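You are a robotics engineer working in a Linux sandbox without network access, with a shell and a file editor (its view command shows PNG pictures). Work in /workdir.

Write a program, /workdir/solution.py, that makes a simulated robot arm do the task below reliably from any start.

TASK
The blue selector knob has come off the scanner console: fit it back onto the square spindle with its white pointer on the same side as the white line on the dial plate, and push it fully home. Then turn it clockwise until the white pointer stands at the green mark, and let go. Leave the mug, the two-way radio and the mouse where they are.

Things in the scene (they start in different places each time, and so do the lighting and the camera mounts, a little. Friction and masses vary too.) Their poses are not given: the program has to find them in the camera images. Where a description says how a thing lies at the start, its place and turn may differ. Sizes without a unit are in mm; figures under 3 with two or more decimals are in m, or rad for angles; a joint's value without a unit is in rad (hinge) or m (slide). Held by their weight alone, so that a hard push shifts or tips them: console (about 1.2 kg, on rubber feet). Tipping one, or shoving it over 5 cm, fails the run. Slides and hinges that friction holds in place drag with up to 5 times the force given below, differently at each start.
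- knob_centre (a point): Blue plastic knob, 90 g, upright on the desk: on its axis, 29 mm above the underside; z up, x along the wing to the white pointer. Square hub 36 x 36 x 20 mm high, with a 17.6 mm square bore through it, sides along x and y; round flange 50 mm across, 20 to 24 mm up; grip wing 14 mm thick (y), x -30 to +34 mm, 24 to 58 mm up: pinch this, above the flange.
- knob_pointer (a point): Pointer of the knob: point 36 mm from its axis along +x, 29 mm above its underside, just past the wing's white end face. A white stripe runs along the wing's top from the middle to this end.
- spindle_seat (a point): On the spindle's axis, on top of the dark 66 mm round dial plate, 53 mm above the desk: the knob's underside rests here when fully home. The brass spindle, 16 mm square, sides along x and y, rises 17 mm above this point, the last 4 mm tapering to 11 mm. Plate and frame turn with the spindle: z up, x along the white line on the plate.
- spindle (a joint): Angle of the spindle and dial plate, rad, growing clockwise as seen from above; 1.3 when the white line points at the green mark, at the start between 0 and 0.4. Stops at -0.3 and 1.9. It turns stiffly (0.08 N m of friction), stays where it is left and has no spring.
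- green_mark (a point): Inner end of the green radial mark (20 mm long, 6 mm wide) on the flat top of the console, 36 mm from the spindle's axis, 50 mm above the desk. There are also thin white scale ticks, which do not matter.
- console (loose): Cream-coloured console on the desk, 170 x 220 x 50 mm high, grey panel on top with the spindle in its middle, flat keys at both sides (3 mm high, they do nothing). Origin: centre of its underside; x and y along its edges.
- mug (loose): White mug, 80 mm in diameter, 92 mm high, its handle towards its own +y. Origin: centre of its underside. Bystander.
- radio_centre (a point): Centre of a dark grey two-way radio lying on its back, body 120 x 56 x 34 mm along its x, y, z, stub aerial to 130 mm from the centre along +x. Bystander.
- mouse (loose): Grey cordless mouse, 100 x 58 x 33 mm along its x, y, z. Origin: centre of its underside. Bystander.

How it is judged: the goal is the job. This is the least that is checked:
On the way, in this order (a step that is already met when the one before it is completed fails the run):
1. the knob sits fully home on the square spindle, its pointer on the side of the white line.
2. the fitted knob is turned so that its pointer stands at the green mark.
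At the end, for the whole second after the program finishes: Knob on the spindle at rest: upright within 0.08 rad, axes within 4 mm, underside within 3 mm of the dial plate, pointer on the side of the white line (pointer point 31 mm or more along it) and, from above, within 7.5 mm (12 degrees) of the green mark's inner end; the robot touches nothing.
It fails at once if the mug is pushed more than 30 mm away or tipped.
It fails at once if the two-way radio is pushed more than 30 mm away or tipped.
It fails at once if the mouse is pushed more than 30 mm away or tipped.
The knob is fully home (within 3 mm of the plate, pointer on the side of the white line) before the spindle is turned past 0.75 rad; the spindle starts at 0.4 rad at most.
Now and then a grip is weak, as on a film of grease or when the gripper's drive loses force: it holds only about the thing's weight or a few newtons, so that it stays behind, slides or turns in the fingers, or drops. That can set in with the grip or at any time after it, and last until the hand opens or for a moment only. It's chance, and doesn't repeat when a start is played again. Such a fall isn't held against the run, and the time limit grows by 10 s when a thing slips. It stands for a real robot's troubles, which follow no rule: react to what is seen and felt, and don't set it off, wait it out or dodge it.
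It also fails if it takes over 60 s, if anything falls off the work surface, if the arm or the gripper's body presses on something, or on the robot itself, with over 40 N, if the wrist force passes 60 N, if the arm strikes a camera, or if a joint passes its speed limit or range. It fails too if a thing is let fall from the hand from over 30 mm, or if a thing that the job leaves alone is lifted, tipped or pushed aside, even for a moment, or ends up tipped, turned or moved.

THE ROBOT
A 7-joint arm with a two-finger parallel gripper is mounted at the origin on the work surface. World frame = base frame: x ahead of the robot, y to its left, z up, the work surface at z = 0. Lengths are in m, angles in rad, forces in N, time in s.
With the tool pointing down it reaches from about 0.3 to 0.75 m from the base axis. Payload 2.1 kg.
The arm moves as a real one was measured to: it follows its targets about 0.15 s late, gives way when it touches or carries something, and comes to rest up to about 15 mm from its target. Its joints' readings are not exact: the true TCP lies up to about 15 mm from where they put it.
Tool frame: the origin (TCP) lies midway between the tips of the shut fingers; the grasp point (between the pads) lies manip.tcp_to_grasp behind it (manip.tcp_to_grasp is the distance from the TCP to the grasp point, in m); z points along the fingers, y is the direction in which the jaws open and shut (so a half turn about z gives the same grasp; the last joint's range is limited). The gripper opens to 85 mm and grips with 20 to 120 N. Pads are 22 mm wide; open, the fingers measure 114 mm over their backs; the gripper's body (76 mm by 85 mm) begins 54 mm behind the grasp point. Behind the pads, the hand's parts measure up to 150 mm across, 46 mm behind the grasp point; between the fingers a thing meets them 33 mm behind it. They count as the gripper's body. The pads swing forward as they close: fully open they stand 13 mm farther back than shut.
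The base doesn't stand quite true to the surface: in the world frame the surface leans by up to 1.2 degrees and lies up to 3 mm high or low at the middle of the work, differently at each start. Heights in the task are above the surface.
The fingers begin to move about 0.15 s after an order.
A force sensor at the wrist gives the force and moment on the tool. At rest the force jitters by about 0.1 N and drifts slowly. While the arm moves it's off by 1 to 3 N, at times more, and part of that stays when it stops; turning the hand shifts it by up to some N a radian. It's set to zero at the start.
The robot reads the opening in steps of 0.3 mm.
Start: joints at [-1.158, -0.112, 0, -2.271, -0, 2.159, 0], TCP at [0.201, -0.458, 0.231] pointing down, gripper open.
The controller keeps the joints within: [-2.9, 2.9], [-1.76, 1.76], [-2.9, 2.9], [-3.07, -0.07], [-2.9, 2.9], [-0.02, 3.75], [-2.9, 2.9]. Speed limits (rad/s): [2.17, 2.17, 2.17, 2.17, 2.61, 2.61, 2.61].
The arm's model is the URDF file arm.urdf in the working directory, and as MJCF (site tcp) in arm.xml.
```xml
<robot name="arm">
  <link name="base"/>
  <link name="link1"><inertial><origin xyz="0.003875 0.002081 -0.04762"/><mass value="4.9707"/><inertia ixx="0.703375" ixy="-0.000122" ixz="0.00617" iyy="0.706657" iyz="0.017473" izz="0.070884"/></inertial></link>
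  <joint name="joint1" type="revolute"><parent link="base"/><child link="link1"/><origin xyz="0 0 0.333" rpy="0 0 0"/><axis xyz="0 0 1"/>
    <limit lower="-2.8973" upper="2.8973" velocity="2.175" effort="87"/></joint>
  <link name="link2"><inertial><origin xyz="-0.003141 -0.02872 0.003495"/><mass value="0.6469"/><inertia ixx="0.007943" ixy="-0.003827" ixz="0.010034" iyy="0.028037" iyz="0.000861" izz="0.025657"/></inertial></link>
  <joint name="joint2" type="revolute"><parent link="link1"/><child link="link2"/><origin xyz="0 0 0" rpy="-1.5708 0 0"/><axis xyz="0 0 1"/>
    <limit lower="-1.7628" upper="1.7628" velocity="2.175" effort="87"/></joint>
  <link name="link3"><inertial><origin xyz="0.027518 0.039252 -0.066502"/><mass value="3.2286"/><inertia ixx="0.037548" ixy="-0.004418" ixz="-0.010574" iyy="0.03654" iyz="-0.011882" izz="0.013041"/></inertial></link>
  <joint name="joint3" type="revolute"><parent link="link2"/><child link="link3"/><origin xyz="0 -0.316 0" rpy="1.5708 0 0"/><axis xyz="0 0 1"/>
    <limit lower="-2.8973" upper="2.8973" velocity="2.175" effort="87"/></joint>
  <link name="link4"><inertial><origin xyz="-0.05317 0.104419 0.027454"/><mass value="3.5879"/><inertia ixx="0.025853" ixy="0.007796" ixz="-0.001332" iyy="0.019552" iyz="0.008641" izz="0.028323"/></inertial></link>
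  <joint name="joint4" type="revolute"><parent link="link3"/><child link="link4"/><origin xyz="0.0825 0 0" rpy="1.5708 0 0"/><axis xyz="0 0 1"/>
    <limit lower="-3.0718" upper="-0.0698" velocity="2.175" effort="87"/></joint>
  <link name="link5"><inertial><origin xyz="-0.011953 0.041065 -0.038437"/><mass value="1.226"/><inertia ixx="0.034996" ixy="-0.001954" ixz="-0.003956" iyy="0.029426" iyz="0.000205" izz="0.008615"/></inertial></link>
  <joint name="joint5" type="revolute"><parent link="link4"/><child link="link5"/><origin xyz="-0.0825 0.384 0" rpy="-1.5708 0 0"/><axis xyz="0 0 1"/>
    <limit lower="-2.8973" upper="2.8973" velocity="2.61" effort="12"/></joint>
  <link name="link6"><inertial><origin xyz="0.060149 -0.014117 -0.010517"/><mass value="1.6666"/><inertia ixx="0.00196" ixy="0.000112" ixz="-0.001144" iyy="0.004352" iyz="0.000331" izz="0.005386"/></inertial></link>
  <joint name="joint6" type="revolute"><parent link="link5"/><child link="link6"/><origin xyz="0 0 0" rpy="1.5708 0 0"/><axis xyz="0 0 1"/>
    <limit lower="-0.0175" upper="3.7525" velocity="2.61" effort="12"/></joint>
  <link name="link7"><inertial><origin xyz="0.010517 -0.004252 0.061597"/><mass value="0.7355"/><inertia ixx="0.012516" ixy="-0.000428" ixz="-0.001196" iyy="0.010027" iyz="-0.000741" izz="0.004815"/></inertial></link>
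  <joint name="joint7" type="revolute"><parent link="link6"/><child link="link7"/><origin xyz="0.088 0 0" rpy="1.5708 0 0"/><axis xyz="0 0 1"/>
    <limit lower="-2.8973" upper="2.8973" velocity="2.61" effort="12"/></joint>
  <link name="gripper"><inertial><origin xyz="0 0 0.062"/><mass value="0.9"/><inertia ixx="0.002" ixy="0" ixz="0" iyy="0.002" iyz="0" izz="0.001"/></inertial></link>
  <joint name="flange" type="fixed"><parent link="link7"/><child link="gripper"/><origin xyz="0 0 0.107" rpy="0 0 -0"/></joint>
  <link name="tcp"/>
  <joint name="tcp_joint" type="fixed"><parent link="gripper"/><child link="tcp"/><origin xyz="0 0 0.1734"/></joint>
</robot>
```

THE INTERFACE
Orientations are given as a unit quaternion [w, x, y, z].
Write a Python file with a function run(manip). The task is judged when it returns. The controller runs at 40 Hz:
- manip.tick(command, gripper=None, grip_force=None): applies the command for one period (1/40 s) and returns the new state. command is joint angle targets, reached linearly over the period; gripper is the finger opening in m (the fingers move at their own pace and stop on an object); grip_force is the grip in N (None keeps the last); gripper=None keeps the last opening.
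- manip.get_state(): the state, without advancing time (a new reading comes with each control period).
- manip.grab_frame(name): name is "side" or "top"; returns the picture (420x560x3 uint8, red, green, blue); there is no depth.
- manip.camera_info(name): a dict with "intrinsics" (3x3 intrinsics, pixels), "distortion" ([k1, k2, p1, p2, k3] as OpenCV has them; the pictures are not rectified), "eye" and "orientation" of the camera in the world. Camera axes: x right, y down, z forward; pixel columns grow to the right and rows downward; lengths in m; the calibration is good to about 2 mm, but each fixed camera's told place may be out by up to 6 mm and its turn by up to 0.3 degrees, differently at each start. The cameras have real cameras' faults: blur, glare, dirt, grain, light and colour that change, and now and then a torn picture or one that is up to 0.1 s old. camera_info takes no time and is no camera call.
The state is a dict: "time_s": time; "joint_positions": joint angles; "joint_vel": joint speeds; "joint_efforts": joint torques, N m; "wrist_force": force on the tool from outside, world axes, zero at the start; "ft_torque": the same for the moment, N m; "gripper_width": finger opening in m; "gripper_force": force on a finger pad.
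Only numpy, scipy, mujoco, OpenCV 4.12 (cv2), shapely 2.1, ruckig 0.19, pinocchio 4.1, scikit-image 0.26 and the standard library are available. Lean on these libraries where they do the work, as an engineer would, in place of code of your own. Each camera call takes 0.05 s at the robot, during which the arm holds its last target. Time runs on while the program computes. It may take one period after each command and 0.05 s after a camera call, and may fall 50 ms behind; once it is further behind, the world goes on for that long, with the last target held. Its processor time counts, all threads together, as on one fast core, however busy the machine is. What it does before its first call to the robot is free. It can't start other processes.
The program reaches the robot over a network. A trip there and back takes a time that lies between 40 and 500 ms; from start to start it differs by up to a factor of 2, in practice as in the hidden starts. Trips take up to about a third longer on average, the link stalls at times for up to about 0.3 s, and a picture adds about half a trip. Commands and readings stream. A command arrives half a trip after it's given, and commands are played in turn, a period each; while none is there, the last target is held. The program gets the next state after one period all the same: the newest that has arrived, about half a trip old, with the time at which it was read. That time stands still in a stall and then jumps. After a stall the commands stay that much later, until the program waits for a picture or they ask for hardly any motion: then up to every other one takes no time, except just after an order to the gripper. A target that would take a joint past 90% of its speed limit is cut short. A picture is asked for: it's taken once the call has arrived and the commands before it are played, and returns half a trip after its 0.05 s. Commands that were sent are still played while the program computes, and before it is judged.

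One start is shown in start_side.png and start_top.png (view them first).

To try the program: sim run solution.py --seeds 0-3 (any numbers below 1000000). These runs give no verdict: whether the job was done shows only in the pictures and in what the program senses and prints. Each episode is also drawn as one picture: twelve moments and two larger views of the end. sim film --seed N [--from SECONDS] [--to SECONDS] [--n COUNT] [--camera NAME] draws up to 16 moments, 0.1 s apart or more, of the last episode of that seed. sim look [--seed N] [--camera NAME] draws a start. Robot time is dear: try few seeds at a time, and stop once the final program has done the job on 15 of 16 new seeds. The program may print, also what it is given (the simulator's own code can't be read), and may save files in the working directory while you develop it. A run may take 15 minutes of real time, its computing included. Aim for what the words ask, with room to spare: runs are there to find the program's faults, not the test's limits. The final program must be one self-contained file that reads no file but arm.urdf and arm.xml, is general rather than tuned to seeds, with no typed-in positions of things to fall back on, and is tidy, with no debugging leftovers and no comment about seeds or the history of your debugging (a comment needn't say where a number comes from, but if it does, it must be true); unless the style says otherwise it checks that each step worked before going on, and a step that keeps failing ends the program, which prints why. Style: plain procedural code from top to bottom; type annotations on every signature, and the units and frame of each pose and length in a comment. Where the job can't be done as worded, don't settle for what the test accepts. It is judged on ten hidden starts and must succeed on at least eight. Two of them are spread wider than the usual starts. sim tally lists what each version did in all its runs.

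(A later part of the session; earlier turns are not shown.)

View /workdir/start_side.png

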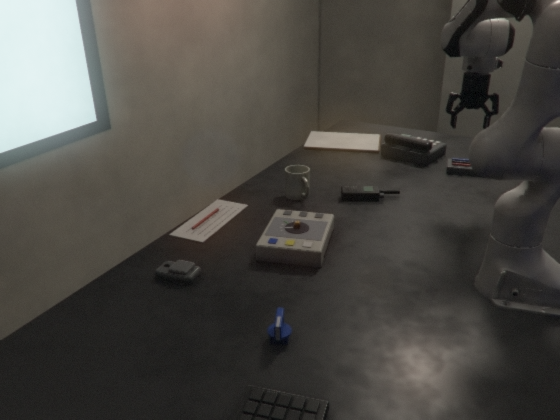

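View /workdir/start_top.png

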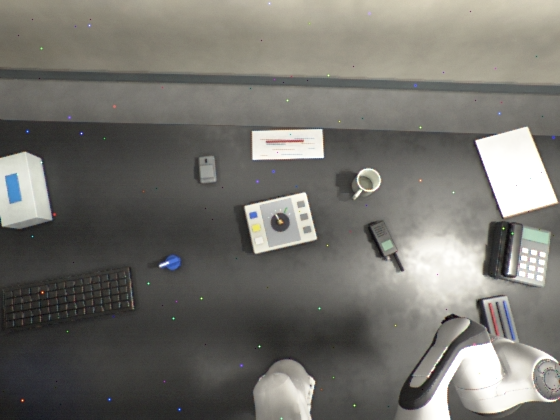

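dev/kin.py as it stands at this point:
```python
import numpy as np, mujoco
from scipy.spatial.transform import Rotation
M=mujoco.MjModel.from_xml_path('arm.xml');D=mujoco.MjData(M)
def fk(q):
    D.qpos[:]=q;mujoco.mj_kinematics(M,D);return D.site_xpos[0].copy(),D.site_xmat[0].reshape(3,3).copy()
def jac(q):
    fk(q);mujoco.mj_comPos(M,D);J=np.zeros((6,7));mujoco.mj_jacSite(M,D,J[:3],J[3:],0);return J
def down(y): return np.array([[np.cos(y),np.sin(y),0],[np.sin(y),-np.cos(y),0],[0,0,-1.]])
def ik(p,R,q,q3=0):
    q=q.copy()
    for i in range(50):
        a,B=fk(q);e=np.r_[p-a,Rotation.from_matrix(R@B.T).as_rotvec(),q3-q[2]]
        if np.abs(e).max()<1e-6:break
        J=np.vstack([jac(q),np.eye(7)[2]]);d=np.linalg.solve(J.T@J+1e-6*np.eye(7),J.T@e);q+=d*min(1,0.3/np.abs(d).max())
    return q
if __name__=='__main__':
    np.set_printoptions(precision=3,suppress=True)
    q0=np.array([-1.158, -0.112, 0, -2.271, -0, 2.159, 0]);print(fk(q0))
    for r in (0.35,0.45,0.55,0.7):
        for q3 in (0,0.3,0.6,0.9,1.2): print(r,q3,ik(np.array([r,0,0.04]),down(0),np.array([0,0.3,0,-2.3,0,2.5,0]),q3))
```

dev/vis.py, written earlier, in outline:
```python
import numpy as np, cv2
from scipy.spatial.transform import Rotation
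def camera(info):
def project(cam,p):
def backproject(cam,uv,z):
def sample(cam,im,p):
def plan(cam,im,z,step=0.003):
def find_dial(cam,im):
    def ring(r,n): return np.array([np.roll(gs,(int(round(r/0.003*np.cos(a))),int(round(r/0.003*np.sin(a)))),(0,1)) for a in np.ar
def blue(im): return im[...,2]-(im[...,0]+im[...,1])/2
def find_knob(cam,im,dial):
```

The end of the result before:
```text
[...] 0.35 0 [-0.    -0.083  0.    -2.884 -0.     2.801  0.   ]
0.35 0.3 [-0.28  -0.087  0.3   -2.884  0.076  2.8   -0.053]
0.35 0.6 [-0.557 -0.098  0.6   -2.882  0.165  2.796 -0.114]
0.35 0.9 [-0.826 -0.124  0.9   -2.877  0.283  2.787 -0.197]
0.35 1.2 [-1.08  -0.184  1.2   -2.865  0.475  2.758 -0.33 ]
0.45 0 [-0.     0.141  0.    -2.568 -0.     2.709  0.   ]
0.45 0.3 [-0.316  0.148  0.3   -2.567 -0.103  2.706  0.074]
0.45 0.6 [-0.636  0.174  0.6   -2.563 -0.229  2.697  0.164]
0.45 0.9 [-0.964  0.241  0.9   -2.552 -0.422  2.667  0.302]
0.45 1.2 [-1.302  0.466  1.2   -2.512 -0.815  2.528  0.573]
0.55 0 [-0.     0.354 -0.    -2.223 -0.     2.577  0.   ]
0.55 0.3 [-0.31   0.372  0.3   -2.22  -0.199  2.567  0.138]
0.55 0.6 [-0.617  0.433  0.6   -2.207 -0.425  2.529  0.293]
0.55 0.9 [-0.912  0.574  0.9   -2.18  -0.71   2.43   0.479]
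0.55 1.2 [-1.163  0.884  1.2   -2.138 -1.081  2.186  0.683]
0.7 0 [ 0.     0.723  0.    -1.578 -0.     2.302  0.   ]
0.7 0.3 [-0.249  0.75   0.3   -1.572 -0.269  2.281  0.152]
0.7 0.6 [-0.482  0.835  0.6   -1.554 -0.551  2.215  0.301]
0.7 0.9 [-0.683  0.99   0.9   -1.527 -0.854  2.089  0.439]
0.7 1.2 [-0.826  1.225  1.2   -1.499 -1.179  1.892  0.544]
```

```bash
cd /workdir; (sed '/^if __name__/,$d' dev/vis.py; sed '/^if __name__/,$d' dev/kin.py; cat <<'E'
import pickle,time
def run(manip):
    L=[];F=[];cams={n:camera(manip.camera_info(n)) for n in('side','top')}
    S=dict(q=np.array([-1.158, -0.112, 0, -2.271, -0, 2.159, 0]),tag='')
    def tick(q,g=None,f=None):
        s=manip.tick(q,g,f);S['q']=q;S['s']=s;L.append((S['tag'],q.copy(),s));return s
    def pic(n):
        im=manip.grab_frame(n);F.append((S['tag'],n,im,manip.get_state()));return im
    def wait(t,g=None,f=None):
        for i in range(int(t*40)):tick(S['q'],g,f)
    def move(p,y,T,g=None):
        a,B=fk(S['q']);y0=np.arctan2(B[1,0],B[0,0]);n=int(T*40)
        for i in range(1,n+1):
            u=i/n;u=u**3*(10-15*u+6*u*u);tick(ik(a+(p-a)*u,down(y0+(y-y0)*u),S['q']),g)
    try:
        im=np.median([pic('top') for i in range(3)],0).astype(np.float32);[pic('side') for i in range(3)]
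        d,_=find_dial(cams['top'],im);k,ky,_=find_knob(cams['top'],im,d)
        print(d,k,ky)
        p=d+[-0.055,0,0];p[2]=0.15
        S['tag']='go';move(p,0,2.2,0.0);p[2]=0.085;move(p,0,1);wait(1.5);pic('side');pic('top')
        S['tag']='steps'
        for ax in range(3):
            for dd in (0.003,0.003,0.006,-0.003,-0.003,-0.006):
                p[ax]+=dd;move(p,0,0.2);wait(0.6)
        S['tag']='ramp'
        f0=S['s']['wrist_force'][2]
        while S['s']['wrist_force'][2]-f0<12 and p[2]>0.0:
            p[2]-=0.015/40;tick(ik(p,down(0),S['q']))
        wait(1);pic('side');pic('side')
        S['tag']='up';p[2]=0.08;move(p,0,1);wait(0.5);pic('side');p[2]=0.15;move(p,0,1)
        ky=(ky+np.pi/2)%np.pi-np.pi/2
        S['tag']='knob';k[2]=0.14;move(k,ky,2,0.06);k[2]=0.035;move(k,ky,1.5);wait(0.7);pic('side')
        S['tag']='close';wait(1.5,0.0,60);pic('side')
        S['tag']='lift';k[2]=0.13;move(k,ky,1.2);wait(0.7);pic('side');pic('top')
        S['tag']='carry';p=d.copy();p[2]=0.13;move(p,0.5,2);wait(1);pic('side');pic('top')
        S['tag']='yaw';move(p,-0.5,1);wait(1);pic('side');move(p,0.5,1);wait(1)
        S['tag']='ramp2';f0=S['s']['wrist_force'][2]
        while S['s']['wrist_force'][2]-f0<10 and p[2]>0.04:
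            p[2]-=0.015/40;tick(ik(p,down(0.5),S['q']))
        wait(1);pic('side');pic('side')
    finally:
        pickle.dump(dict(L=L,F=F,info={n:manip.camera_info(n) for n in cams}),open('data/exp_%d.pkl'%time.time(),'wb'))
E
) > dev/exp.py; sim run dev/exp.py --seeds 1; ls data pics
```

```text
seed 1: ran (48.26 s)
  peaks (forces smoothed over 0.04 s; joint_speed as a share of its limit): {'wrist_N': 20.74, 'joint_speed': 0.67}
  printed:
    [0.617 0.128 0.053] [0.494 0.299 0.035] 4.363323129985824
seed 1 drawn, picture: /workdir/pics/film_5_1.png
1 run
data:
all.png
cap_1799221165_930.pkl
cap_1799221165_932.pkl
cap_1799221165_933.pkl
cap_1799221165_935.pkl
exp_1799221369.pkl
looks.png

pics:
film_5_1.png
look_1.png
look_2.png
look_3.png
look_4.png
look_5.png
look_6.png
look_7.png
look_8.png
```

```bash
cd /workdir; python3 -c "import matplotlib; print(matplotlib.__version__)"; cat > dev/pl.py <<'E'
import numpy as np,cv2
def plot(panels,fn,W=1500,H=200):
    out=[]
    C=[(0,0,255),(0,160,0),(255,0,0),(0,0,0),(200,0,200),(200,150,0),(0,150,220)]
    for name,t,Y in panels:
        Y=np.asarray(Y).reshape(len(t),-1);im=np.full((H,W,3),255,np.uint8);lo,hi=Y.min(),Y.max()+1e-9
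        X=lambda x:60+(x-t[0])/(t[-1]-t[0])*(W-70);Z=lambda y:H-15-(y-lo)/(hi-lo)*(H-30)
        st=10**np.floor(np.log10((hi-lo)/2));st*=2 if (hi-lo)/st>10 else 1
        for y in np.arange(np.ceil(lo/st),hi/st)*st: cv2.line(im,(60,int(Z(y))),(W,int(Z(y))),(225,)*3);cv2.putText(im,'%.4g'%y,(0,int(Z(y))+4),0,0.4,(0,0,0))
        for x in range(int(t[0])+1,int(t[-1])+1): cv2.line(im,(int(X(x)),0),(int(X(x)),H),(225,)*3);cv2.putText(im,str(x),(int(X(x)),H-2),0,0.4,(0,0,0))
        for j in range(Y.shape[1]): cv2.polylines(im,[np.c_[X(t),Z(Y[:,j])].astype(np.int32)],False,C[j],1,cv2.LINE_AA)
        cv2.putText(im,name,(70,12),0,0.5,(0,0,0));out.append(im)
    cv2.imwrite(fn,np.vstack(out))
E
cat > dev/a.py <<'E'
import pickle,glob,sys;sys.path.insert(0,'dev')
from kin import *;from pl import *
d=pickle.load(open(sorted(glob.glob('data/exp*'))[-1],'rb'));L=d['L']
t=np.array([l[2]['time_s'] for l in L]);qc=np.array([l[1] for l in L]);q=np.array([l[2]['joint_positions'] for l in L])
pc=np.array([fk(x)[0] for x in qc]);p=np.array([fk(x)[0] for x in q]);g=lambda k:np.array([l[2][k] for l in L])
tag=np.array([l[0] for l in L]);print([(x,t[tag==x][0]) for x in dict.fromkeys(tag)])
m=(tag=='steps')|(tag=='ramp');p0=pc[m][0]
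plot([('steps',t[m],np.c_[pc[m]-p0,p[m]-p0][:,:]*1e3),('dq',t[m],(q-qc)[m]),('F',t[m],g('wrist_force')[m]),('err',t,np.clip(p-pc,-.02,.02)*1e3),('F',t,g('wrist_force')),('T',t,g('ft_torque')),('w',t,np.c_[g('gripper_width')*1e3,g('gripper_force')])],'data/p.png',H=250)
E
python3 dev/a.py
```

View /workdir/data/p.png

View /workdir/pics/film_5_1.png

```text
[(np.str_('go'), np.float64(0.8917)), (np.str_('steps'), np.float64(5.8917)), (np.str_('ramp'), np.float64(20.2917)), (np.str_('up'), np.float64(24.4333)), (np.str_('knob'), np.float64(27.0917)), (np.str_('close'), np.float64(31.45)), (np.str_('lift'), np.float64(33.1083)), (np.str_('carry'), np.float64(35.3167)), (np.str_('yaw'), np.float64(38.6167)), (np.str_('ramp2'), np.float64(42.7833))]
Traceback (most recent call last):
  File "<string>", line 1, in <module>
    import matplotlib; print(matplotlib.__version__)
    ^^^^^^^^^^^^^^^^^
ModuleNotFoundError: No module named 'matplotlib'
```

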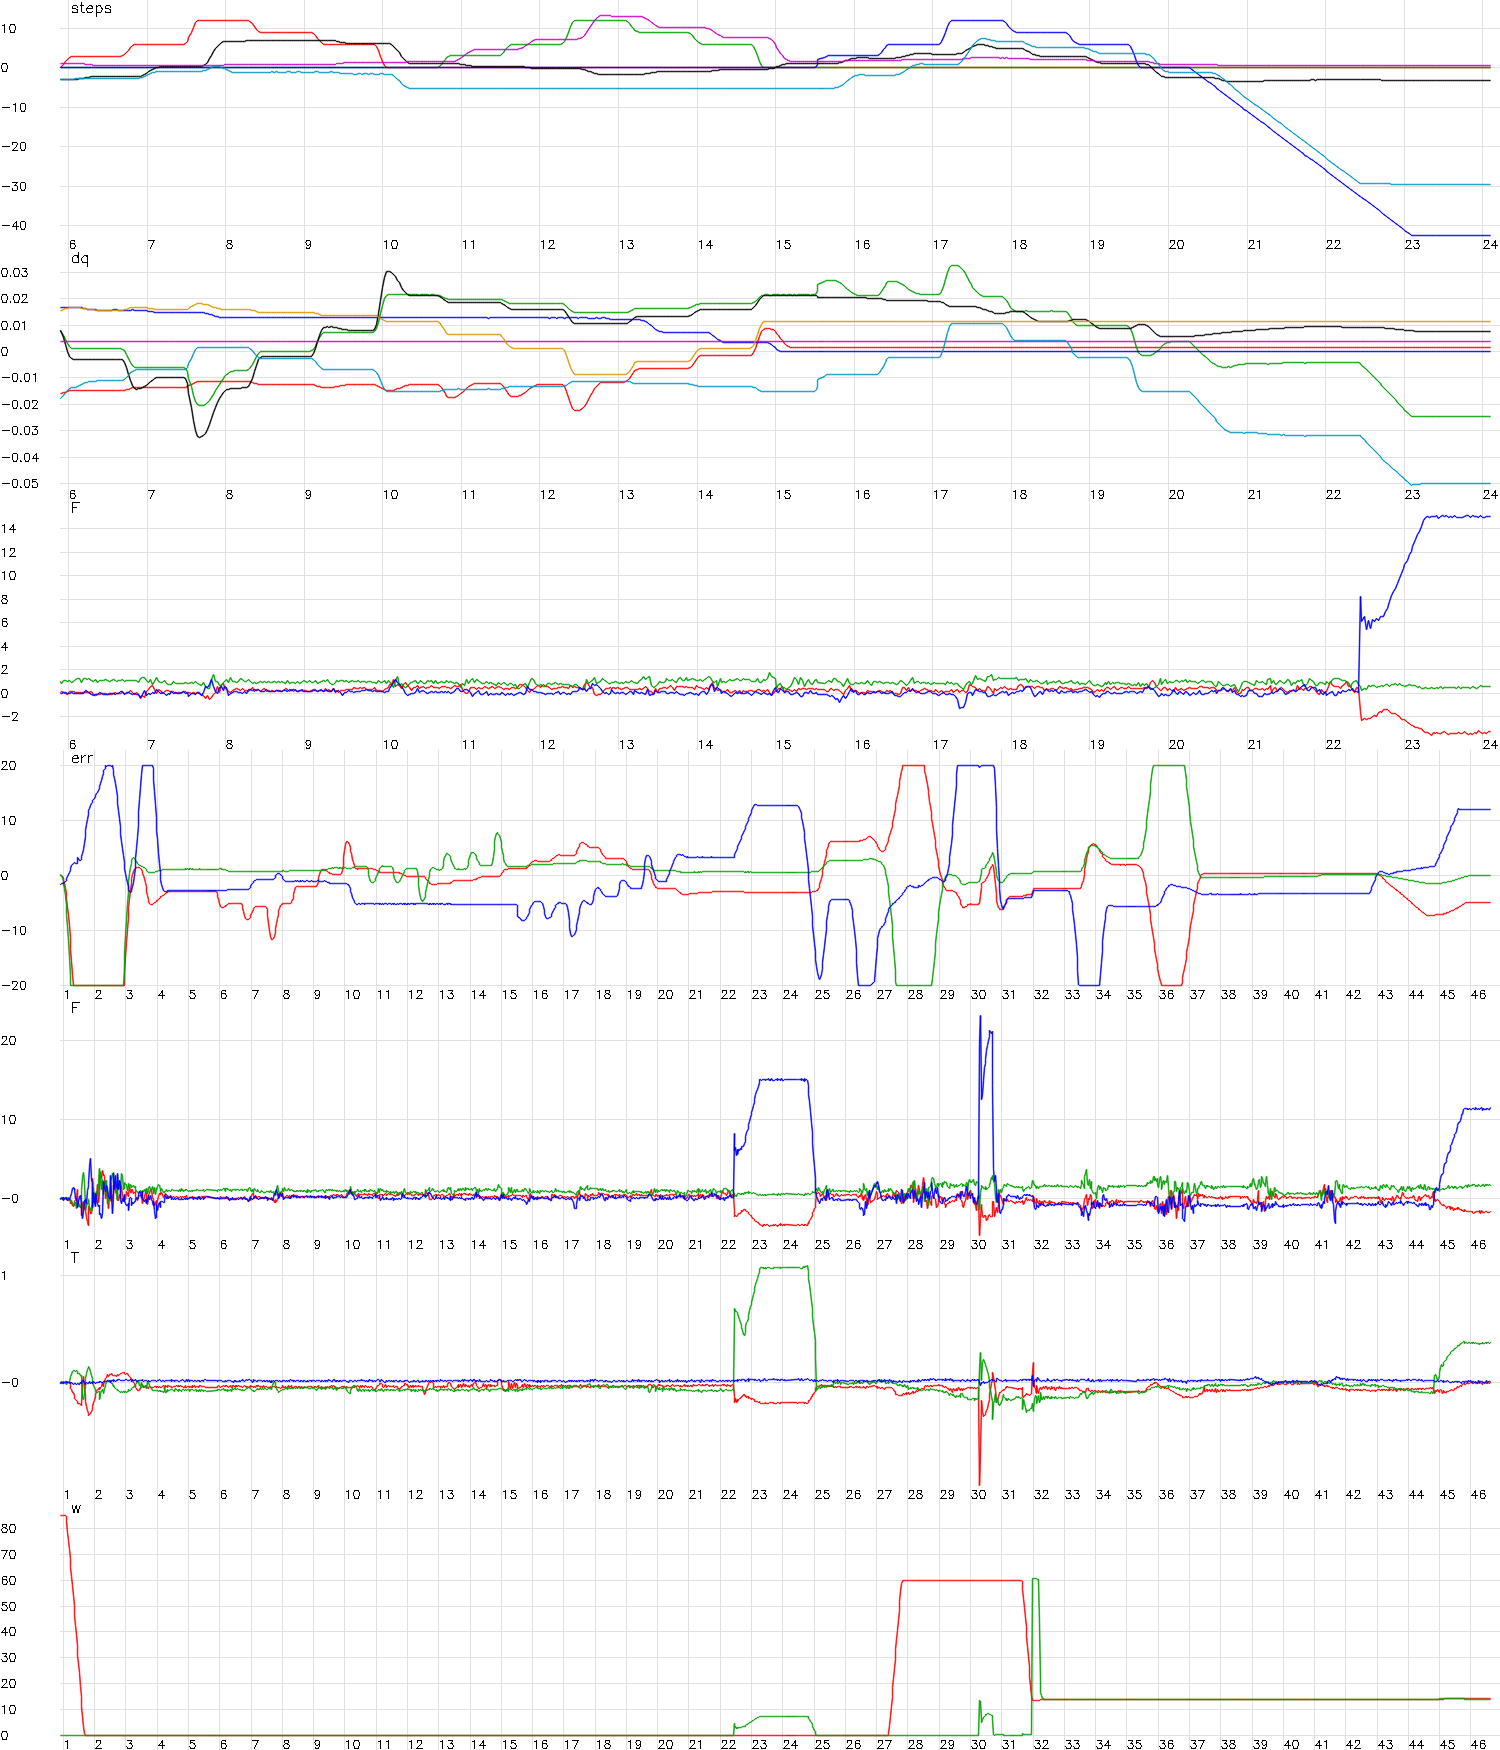

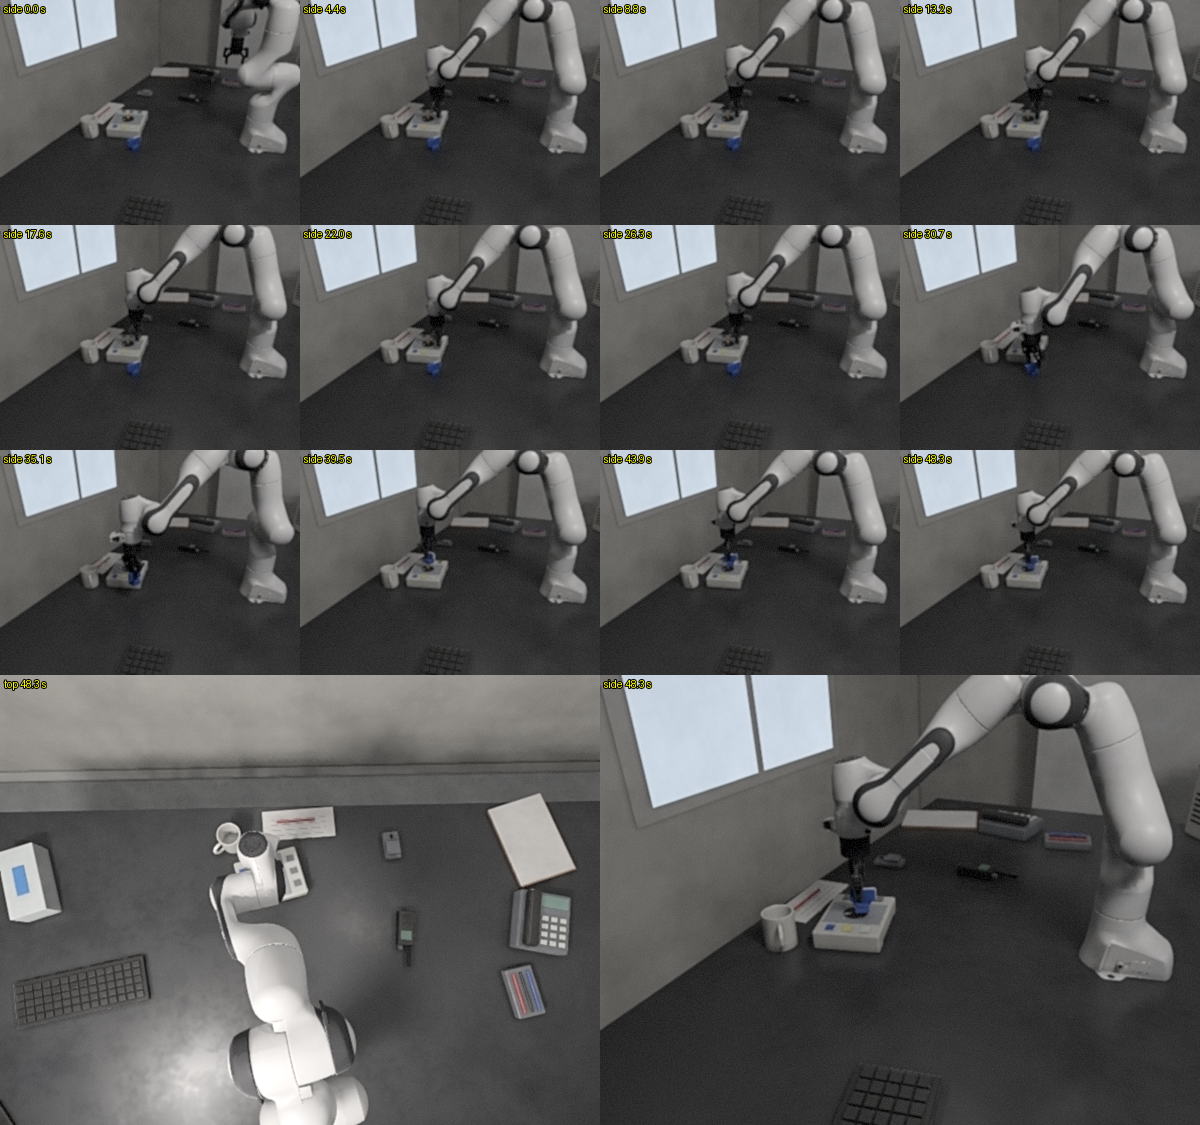

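```bash
cd /workdir; cat > dev/b.py <<'E'
import pickle,glob,sys;sys.path.insert(0,'dev')
from kin import *;from vis import *
d=pickle.load(open(sorted(glob.glob('data/exp*'))[-1],'rb'));cam=camera(d['info']['side']);o=[]
for tag,n,im,s in d['F'][6:]:
    if n!='side':continue
    p,R=fk(s['joint_positions']);u=project(cam,p);c=u.astype(int);print(tag,p,R[:,2])
    z=cv2.resize(im[c[1]-40:c[1]+40,c[0]-40:c[0]+40],None,fx=5,fy=5,interpolation=cv2.INTER_CUBIC);z=(255*(z/255)**0.6).astype(np.uint8)
    cv2.circle(z,tuple(((u-c+40.5)*5).astype(int)),3,(255,0,0),-1);o.append(z)
o+= [o[0]*0]*(-len(o)%4)
cv2.imwrite('data/p.png',np.vstack([np.hstack(o[i:i+4]) for i in range(0,len(o),4)])[:,:,::-1])
E
python3 dev/b.py
```

View /workdir/data/p.png

```text
go [0.55900621 0.12907984 0.08212331] [-0.01879979  0.00374732 -0.99981625]
ramp [0.5588104  0.12852993 0.05531988] [-0.01793598 -0.00185687 -0.99983741]
ramp [0.55880568 0.12853098 0.05531799] [-0.01795006 -0.00185515 -0.99983716]
up [0.568059   0.13064348 0.07548922] [ 0.01620539  0.00597571 -0.99985083]
knob [0.4901481  0.29919974 0.03077123] [-0.01441147 -0.00190799 -0.99989433]
close [0.49146772 0.29960089 0.03211726] [-1.13342904e-02 -6.20145717e-04 -9.99935573e-01]
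lift [0.49582401 0.30194429 0.12433973] [ 0.01299292  0.01265895 -0.99983545]
carry [0.61729624 0.12753361 0.12653913] [ 0.02128624  0.00283211 -0.99976941]
yaw [0.61732739 0.12771554 0.12660561] [ 0.02139976  0.00295164 -0.99976664]
ramp2 [0.61205959 0.12784453 0.09908332] [-0.0066715  -0.00248894 -0.99997465]
ramp2 [0.61206557 0.1278222  0.09907654] [-0.00666421 -0.00249439 -0.99997468]
```

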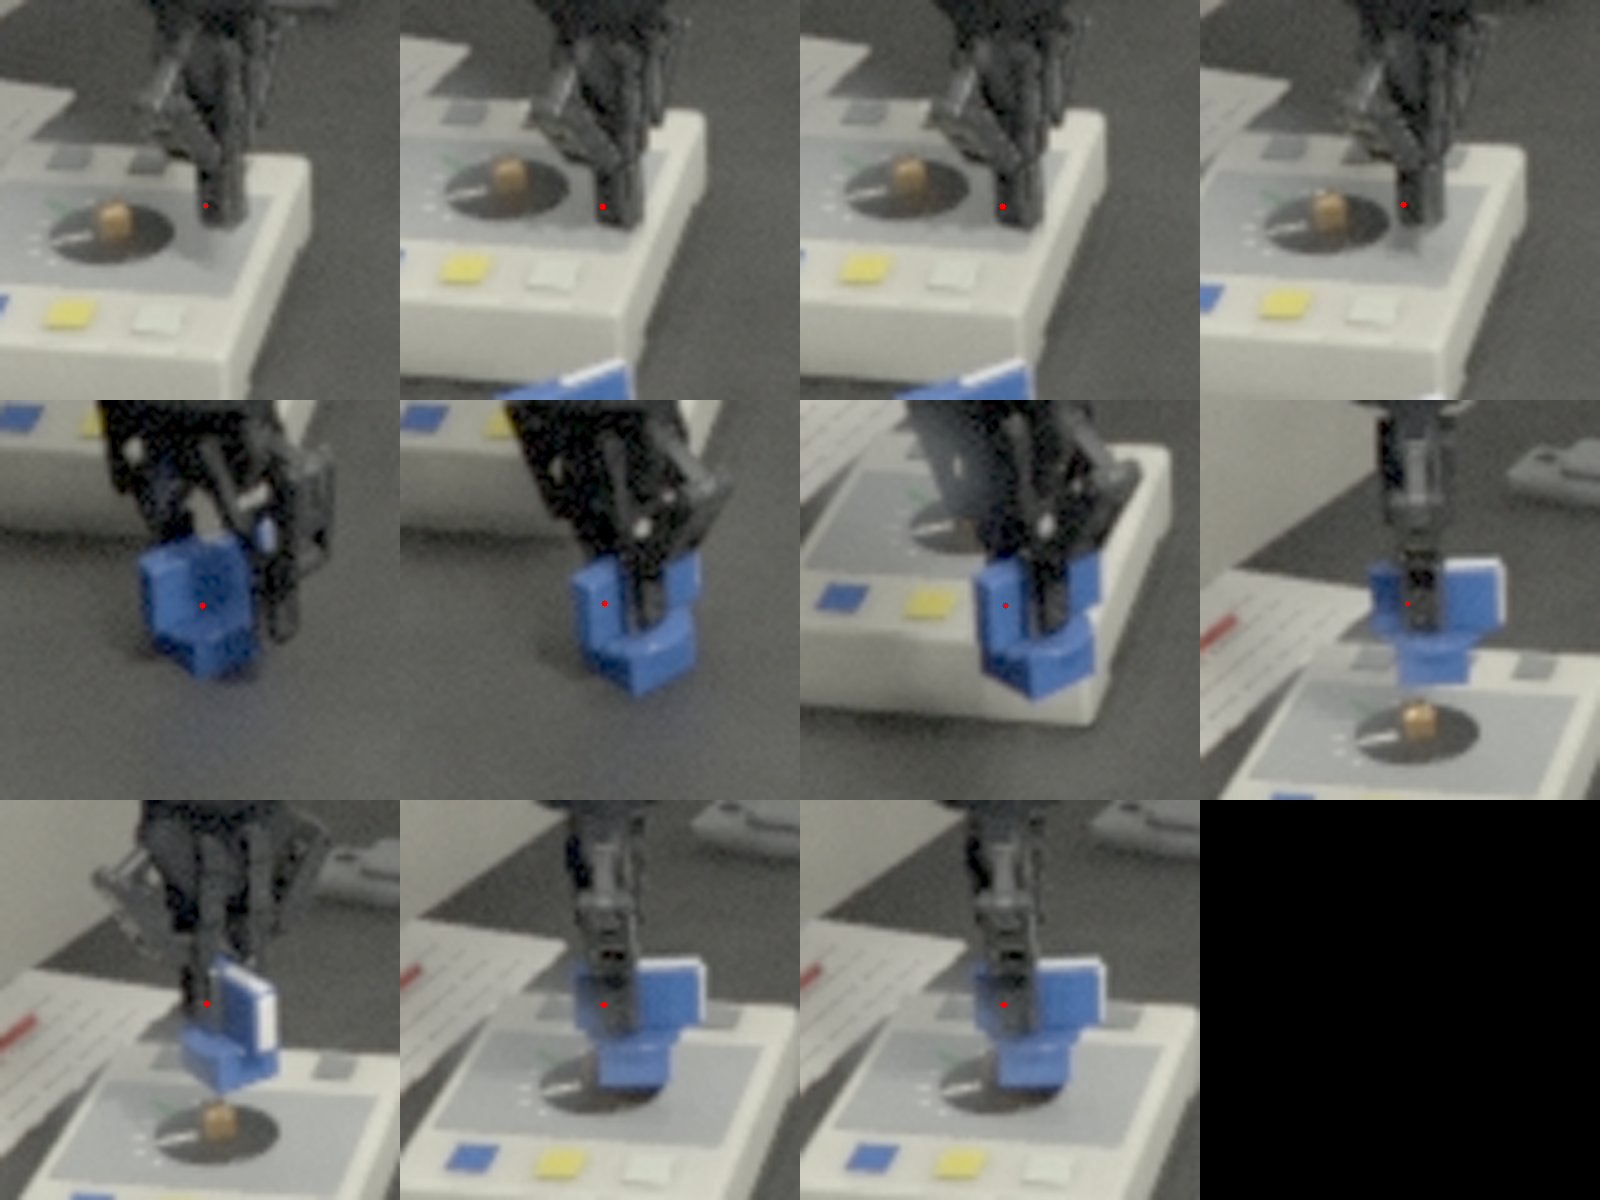

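```bash
cd /workdir; cat > dev/c.py <<'E'
import pickle,glob,sys;sys.path.insert(0,'dev')
from kin import *;from pl import *
np.set_printoptions(precision=3,suppress=True,linewidth=150)
d=pickle.load(open(sorted(glob.glob('data/exp*'))[0],'rb'));L=d['L']
g=lambda k:np.array([l[2][k] for l in L]);t=g('time_s');qc=np.array([l[1] for l in L]);q=g('joint_positions');v=g('joint_vel');tau=g('joint_efforts')
tag=np.array([l[0] for l in L])
def grav(x):
    D.qpos[:]=x;D.qvel[:]=0;mujoco.mj_forward(M,D);return D.qfrc_bias.copy()
G=np.array([grav(x) for x in q]);Js=np.array([jac(x) for x in q])
m=np.where((tag=='steps')|(tag=='ramp')|(tag=='up'))[0]
plot([('j%d'%(j+1),t[m],np.c_[(tau-G)[m,j],(qc-q)[m,j]*100]) for j in range(7)],'data/p.png',H=230)
idx=np.arange(10,len(t))
for lag in range(0,8):
    e=qc[idx-lag]-q[idx];J=Js[idx];A=[]
    for x in (e,-v[idx]):
        for j in range(7): a=np.zeros_like(x);a[:,j]=x[:,j];A.append(a)
        w=np.einsum('nij,nj->ni',J,x)
        for sl in (slice(0,3),slice(3,6)): A.append(np.einsum('nij,ni->nj',J[:,sl],w[:,sl]))
    for j in range(7): a=np.zeros_like(e);a[:,j]=1;A.append(a)
    A=np.stack(A,-1).reshape(-1,len(A));b=(tau-G)[idx].ravel();c=np.linalg.lstsq(A,b,rcond=None)[0]
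    print(lag,np.std((A@c-b).reshape(-1,7),0),'\n',c)
E
python3 dev/c.py
```

View /workdir/data/p.png

```text
0 [0.605 1.358 0.433 1.175 0.354 0.329 0.265] 
 [  5.249  53.845  47.855  10.494   8.459  24.043   9.646 227.225  -5.548   3.557  11.168  14.861   3.339  11.231   6.183   1.932  39.256  -1.238
  -0.01   -0.289  -0.087   0.46   -0.297   0.067  -0.249]
1 [0.611 1.226 0.446 1.113 0.361 0.318 0.262] 
 [ 11.034  59.971  47.001  13.557  28.534  25.422  12.105 258.492  -7.034   4.887  12.047  13.066   4.384  11.425   6.229   2.347  40.964  -1.48
   0.004  -0.227  -0.06    0.429  -0.245   0.064  -0.241]
2 [0.612 1.081 0.461 1.04  0.366 0.31  0.259] 
 [ 18.714  66.263  46.026  16.993  53.321  26.794  15.011 292.884  -8.721   6.364  12.733  10.799   5.43   11.435   6.163   2.751  41.83   -1.697
   0.015  -0.16   -0.03    0.396  -0.18    0.061  -0.231]
3 [0.608 0.928 0.478 0.958 0.367 0.305 0.254] 
 [ 27.774  72.389  44.969  20.625  81.959  28.058  18.168 329.324 -10.449   7.741  13.13    8.07    6.378  11.198   5.955   3.067  41.435  -1.838
   0.024  -0.089   0.002   0.361  -0.103   0.057  -0.219]
4 [0.605 0.776 0.499 0.874 0.363 0.303 0.247] 
 [ 36.877  78.017  43.929  24.222 112.542  29.076  21.164 365.392 -11.972   8.668  13.163   4.847   7.115  10.659   5.577   3.196  39.262  -1.854
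   0.031  -0.02    0.032   0.326  -0.016   0.052  -0.207]
5 [0.61  0.643 0.521 0.797 0.356 0.302 0.241] 
 [ 44.149  82.955  43.039  27.51  142.438  29.73   23.471 397.255 -13.053   8.84   12.81    1.116   7.536   9.817   5.018   3.058  34.856  -1.72
   0.037   0.043   0.057   0.295   0.072   0.046  -0.196]
6 [0.63  0.551 0.542 0.741 0.346 0.302 0.237] 
 [ 48.12   87.177  42.388  30.191 169.105  30.001  24.734 420.834 -13.602   8.192  12.086  -2.979   7.563   8.756   4.3     2.65   28.1    -1.458
   0.043   0.095   0.076   0.272   0.156   0.042  -0.19 ]
7 [0.66  0.526 0.56  0.714 0.335 0.303 0.235] 
 [ 48.652  90.667  41.928  32.043 190.809  29.977  25.012 433.928 -13.713   6.953  11.005  -7.053   7.188   7.621   3.476   2.056  19.411  -1.12
   0.051   0.132   0.087   0.259   0.227   0.04   -0.189]
```

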